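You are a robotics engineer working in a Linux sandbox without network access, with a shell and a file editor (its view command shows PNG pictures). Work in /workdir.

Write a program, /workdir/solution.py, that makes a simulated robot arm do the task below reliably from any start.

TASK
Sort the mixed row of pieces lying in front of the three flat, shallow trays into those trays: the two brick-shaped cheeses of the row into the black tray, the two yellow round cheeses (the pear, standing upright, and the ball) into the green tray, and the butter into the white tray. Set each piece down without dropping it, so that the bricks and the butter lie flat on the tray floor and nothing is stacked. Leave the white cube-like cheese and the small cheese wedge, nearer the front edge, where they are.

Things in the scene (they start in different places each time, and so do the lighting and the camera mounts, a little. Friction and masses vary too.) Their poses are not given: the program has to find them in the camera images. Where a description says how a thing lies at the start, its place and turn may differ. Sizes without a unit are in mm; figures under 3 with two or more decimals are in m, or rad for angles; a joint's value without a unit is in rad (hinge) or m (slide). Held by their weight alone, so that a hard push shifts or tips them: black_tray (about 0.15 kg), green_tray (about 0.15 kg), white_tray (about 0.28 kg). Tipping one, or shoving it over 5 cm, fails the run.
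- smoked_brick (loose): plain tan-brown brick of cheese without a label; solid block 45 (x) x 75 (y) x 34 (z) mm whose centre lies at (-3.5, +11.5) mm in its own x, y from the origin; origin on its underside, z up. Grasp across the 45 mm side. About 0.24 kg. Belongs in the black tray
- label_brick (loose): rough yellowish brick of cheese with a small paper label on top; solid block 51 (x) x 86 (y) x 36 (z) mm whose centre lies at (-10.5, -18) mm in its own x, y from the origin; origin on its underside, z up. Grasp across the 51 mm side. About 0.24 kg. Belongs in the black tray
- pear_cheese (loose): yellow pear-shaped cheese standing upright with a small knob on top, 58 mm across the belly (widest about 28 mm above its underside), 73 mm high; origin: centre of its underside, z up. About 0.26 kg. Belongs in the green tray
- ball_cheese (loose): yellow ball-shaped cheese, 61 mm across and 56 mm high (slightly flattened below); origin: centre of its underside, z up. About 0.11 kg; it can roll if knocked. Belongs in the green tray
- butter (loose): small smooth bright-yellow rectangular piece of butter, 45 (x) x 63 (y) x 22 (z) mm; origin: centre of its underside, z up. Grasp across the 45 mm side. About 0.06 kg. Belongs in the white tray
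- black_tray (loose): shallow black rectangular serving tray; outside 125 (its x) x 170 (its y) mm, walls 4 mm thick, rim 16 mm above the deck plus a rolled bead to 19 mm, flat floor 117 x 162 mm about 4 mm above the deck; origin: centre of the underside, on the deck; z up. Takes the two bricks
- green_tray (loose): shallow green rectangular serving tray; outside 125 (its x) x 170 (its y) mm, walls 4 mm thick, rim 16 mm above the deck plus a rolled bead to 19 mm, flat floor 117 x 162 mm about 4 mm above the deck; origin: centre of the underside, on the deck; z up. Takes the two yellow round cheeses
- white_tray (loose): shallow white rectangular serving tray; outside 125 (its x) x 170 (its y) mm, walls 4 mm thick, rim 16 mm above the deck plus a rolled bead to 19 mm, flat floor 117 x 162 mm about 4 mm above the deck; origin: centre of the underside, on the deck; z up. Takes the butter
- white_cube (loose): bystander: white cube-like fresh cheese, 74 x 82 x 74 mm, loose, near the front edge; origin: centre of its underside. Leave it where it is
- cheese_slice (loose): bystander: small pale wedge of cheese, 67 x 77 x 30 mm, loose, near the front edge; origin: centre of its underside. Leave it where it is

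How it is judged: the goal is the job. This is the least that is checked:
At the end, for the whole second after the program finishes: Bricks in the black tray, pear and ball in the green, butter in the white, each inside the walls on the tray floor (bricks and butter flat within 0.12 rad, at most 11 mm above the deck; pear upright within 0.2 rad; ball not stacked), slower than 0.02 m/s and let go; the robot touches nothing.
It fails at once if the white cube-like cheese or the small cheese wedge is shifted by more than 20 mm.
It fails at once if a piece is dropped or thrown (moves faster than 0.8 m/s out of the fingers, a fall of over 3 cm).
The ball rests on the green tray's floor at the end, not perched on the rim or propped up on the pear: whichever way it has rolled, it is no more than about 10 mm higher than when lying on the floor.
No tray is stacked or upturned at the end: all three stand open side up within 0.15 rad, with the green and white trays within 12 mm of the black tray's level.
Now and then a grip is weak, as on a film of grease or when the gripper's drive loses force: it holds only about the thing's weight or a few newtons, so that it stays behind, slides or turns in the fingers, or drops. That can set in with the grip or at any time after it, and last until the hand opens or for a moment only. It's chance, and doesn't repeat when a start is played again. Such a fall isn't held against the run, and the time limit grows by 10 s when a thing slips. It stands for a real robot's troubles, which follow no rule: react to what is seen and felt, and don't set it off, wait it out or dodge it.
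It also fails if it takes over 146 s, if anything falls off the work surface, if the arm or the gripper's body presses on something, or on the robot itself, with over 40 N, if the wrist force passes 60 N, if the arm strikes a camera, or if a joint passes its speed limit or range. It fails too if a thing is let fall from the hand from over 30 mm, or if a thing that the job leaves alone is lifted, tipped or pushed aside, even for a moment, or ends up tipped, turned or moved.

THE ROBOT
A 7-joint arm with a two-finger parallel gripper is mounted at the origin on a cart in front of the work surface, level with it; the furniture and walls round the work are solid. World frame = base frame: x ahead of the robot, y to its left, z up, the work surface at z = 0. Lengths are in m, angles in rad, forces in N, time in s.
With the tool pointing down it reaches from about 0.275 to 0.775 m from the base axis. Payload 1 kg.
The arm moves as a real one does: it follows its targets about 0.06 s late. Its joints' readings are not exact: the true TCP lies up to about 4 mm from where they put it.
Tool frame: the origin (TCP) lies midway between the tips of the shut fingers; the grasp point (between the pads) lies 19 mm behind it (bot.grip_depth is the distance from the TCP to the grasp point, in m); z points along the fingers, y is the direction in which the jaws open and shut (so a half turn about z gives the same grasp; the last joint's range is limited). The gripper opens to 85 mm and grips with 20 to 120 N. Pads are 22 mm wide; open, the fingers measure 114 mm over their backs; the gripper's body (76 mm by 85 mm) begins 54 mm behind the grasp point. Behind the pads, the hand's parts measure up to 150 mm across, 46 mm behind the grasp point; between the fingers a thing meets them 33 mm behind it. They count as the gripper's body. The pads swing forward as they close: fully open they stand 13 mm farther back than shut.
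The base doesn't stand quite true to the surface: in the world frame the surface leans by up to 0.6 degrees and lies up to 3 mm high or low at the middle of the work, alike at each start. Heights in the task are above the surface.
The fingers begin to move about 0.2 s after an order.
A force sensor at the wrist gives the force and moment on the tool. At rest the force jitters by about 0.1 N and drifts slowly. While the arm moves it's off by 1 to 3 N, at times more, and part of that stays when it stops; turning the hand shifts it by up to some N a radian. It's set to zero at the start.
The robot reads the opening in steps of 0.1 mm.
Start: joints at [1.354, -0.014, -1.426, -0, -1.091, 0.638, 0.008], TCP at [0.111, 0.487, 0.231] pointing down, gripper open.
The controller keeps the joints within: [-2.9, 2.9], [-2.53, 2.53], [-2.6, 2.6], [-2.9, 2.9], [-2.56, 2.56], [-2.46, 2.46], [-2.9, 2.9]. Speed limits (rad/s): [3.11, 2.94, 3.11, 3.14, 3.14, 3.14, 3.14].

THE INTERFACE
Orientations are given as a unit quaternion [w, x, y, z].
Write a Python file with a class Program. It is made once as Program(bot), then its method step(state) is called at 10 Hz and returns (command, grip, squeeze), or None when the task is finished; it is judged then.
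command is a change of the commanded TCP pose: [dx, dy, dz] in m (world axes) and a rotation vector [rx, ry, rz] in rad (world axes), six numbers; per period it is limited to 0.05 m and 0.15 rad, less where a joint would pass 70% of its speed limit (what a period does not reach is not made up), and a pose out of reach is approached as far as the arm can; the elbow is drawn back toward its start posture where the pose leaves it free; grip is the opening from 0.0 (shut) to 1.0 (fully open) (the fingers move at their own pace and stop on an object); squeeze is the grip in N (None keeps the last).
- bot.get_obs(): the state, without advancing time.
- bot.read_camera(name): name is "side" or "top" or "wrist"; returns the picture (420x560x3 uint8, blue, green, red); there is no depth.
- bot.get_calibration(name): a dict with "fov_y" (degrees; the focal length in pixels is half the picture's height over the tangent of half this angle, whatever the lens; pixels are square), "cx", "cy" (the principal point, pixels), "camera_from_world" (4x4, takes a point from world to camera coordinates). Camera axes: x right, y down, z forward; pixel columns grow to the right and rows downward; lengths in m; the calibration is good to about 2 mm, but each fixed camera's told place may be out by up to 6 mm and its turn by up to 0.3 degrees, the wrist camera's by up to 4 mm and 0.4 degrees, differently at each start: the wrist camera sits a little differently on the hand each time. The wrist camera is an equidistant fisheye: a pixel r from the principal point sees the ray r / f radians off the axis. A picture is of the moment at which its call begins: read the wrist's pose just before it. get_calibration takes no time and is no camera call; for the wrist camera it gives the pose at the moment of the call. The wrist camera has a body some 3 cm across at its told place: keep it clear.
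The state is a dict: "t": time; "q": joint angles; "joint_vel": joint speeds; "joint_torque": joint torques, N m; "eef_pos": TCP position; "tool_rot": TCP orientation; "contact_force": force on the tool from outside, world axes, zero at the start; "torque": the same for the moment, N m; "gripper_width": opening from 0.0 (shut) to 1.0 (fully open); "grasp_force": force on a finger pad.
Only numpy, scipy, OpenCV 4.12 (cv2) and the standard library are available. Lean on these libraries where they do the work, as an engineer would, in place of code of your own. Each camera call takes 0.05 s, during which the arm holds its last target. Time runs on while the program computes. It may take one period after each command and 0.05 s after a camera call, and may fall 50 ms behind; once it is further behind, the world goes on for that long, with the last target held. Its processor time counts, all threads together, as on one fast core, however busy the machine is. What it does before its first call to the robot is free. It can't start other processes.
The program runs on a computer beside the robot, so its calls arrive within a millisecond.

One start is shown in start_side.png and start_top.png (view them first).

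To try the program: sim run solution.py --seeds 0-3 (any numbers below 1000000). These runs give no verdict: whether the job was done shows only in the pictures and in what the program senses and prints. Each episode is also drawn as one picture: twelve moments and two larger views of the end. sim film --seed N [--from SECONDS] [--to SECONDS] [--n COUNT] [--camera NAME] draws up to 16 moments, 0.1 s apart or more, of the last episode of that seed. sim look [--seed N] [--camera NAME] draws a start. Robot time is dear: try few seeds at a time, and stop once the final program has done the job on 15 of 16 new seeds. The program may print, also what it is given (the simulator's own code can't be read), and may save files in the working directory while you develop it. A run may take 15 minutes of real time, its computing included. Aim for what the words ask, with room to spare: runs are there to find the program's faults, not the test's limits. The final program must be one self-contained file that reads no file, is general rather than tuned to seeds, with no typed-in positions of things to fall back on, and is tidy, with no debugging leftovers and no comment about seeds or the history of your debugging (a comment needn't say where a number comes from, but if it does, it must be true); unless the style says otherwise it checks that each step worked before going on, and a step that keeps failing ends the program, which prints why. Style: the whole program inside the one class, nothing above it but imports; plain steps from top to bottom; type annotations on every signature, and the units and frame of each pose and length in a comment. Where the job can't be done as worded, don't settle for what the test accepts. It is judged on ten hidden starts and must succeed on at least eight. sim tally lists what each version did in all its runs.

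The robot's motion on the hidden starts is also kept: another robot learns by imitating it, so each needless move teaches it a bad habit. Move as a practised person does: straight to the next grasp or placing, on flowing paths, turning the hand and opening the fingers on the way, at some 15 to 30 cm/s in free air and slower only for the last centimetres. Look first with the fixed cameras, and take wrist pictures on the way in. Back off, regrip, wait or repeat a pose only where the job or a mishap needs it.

View /workdir/start_side.png

View /workdir/start_top.png

```bash
cd /workdir; ls -la; sim --help; sim run --help; sim look --help; sim film --help; nproc; python3 -c "import cv2,scipy;print(cv2.__version__,scipy.__version__)"
```

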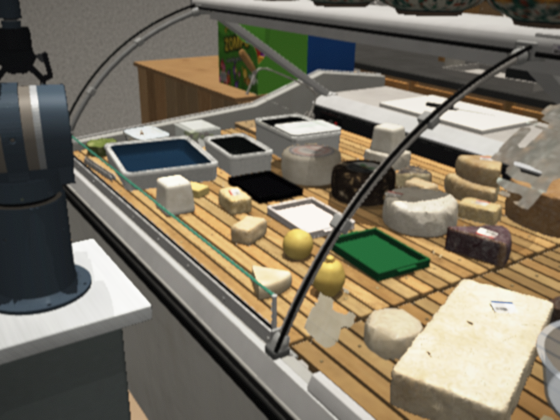

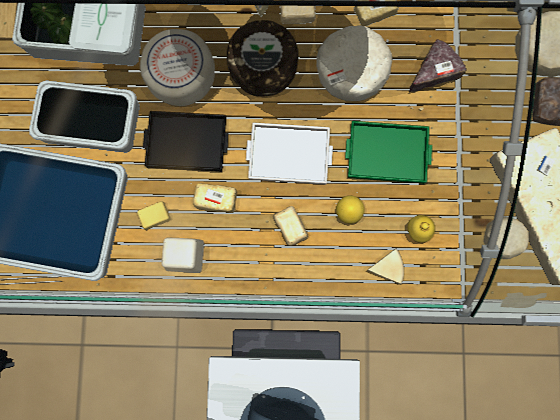

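```text
total 732
drwxr-xr-x  3 agent agent   4096 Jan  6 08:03 .
drwxr-xr-x 23 root  root    4096 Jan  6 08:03 ..
drwxr-xr-x  2 agent agent   4096 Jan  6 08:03 pics
-rw-r--r--  1 agent agent 348110 Jan  1  1970 start_side.png
-rw-r--r--  1 agent agent 387017 Jan  1  1970 start_top.png
usage: sim [-h] {run,look,film,tally} ...

positional arguments:
  {run,look,film,tally}

options:
  -h, --help            show this help message and exit
usage: sim run [-h] [--seeds SEEDS] [--film] program

positional arguments:
  program

options:
  -h, --help     show this help message and exit
  --seeds SEEDS
  --film
usage: sim look [-h] [--seed SEED] [--camera CAMERA]

options:
  -h, --help       show this help message and exit
  --seed SEED
  --camera CAMERA
usage: sim film [-h] [--seed SEED] [--from START] [--to STOP] [--n N]
                [--camera CAMERA]

options:
  -h, --help       show this help message and exit
  --seed SEED
  --from START
  --to STOP
  --n N
  --camera CAMERA
4
4.12.0 1.16.1
```

```bash
cd /workdir; for s in 1 2 3; do sim look --seed $s --camera top; done; sim look --seed 1 --camera wrist; sim look --seed 1; ls pics; sim tally
```

```text
picture: /workdir/pics/look_1.png
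picture: /workdir/pics/look_2.png
picture: /workdir/pics/look_3.png
picture: /workdir/pics/look_4.png
picture: /workdir/pics/look_5.png
look_1.png
look_2.png
look_3.png
look_4.png
look_5.png
no runs yet
```

```bash
cd /workdir; mkdir -p d; cat > grab.py <<'E'
import numpy as np, cv2, pickle, time
class Program:
    def __init__(s,bot):
        s.b=bot
    def step(s,st):
        d={'st':st,'gd':s.b.grip_depth}
        for c in ('top','side','wrist'):
            d[c+'_cal']=s.b.get_calibration(c); d[c]=s.b.read_camera(c)
        import os
        n=len([f for f in os.listdir('/workdir/d') if f.startswith('g')])
        pickle.dump(d,open('/workdir/d/g%d.pkl'%n,'wb'))
        print(n,st,{k:v for k,v in d.items() if 'cal' in k})
        return None
E
sim run grab.py --seeds 0; python3 -c "
import cv2,numpy as np
ims=[cv2.imread(f'pics/look_{i}.png') for i in range(1,6)]
print([i.shape for i in ims])
cv2.imwrite('m.png',np.vstack([np.hstack(ims[:2]),np.hstack(ims[2:4])]))"
```

View /workdir/m.png

```text
seed 0: ran (1.45 s)
  peaks (forces smoothed over 0.04 s; joint_speed as a share of its limit): {'wrist_N': 0.06, 'joint_speed': 0.0}
  printed:
    0 {'t': 0.0, 'q': array([ 1.35359348e+00, -1.37482786e-02, -1.42674986e+00,  5.96856782e-05,
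           -1.09149187e+00,  6.38377142e-01,  7.61417834e-03]), 'joint_vel': array([-0.00105933, -0.00054104, -0.00118555, -0.00010909,  0.00054561,
            0.00175433,  0.00024591]), 'joint_torque': array([-1.02558346e-01, -3.57490912e+01,  3.65519525e+01, -1.09397970e+00,
            1.90537906e+00,  2.72058136e-02,  3.70626393e-02]), 'eef_pos': array([0.11136174, 0.48710455, 0.23069263]), 'tool_rot': array([ 3.79176351e-04,  7.81958540e-01,  6.23330115e-01, -5.15146346e-04]), 'contact_force': array([0., 0., 0.]), 'torque': array([-0.00140202, -0.00090688, -0.00210886]), 'grasp_force': 0.0, 'gripper_width': 0.9999765807962527} {'top_cal': {'fov_y': 37.97667392080097, 'cx': 278.0935564594985, 'cy': 203.6022400531591, 'camera_from_world': array([[ 0.00260317, -0.99999301, -0.0026854 ,  0.01540413],
           [-0.98581093, -0.00211552, -0.16784619,  0.49618544],
           [ 0.16783933,  0.00308423, -0.98580954,  1.27021514],
           [ 0.        ,  0.        ,  0.        ,  1.        ]])}, 'side_cal': {'fov_y': 37.887465141200416, 'cx': 274.4747697936543, 'cy': 214.97135017536561, 'camera_from_world': array([[ 0.83225328, -0.55377206, -0.02628657, -0.4041268 ],
           [-0.22316862, -0.29123819, -0.93025592,  0.1412463 ],
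           [ 0.50749409,  0.78007488, -0.36596849,  1.09221334],
           [ 0.        ,  0.        ,  0.        ,  1.        ]])}, 'wrist_cal': {'fov_y': 65.70646984690485, 'cx': 278.40466100081727, 'cy': 209.39896510995115, 'camera_from_world': array([[ 9.74849052e-01, -2.22864586e-01,  8.37508477e-04,
            -1.26683194e-02],
           [-2.12250748e-01, -9.27263176e-01,  3.08435768e-01,
             4.34681528e-01],
           [-6.79628189e-02, -3.00856078e-01, -9.51244803e-01,
             5.33795061e-01],
           [ 0.00000000e+00,  0.00000000e+00,  0.00000000e+00,
             1.00000000e+00]])}}
1 run
[(420, 560, 3), (420, 560, 3), (420, 560, 3), (420, 560, 3), (420, 560, 3)]
```

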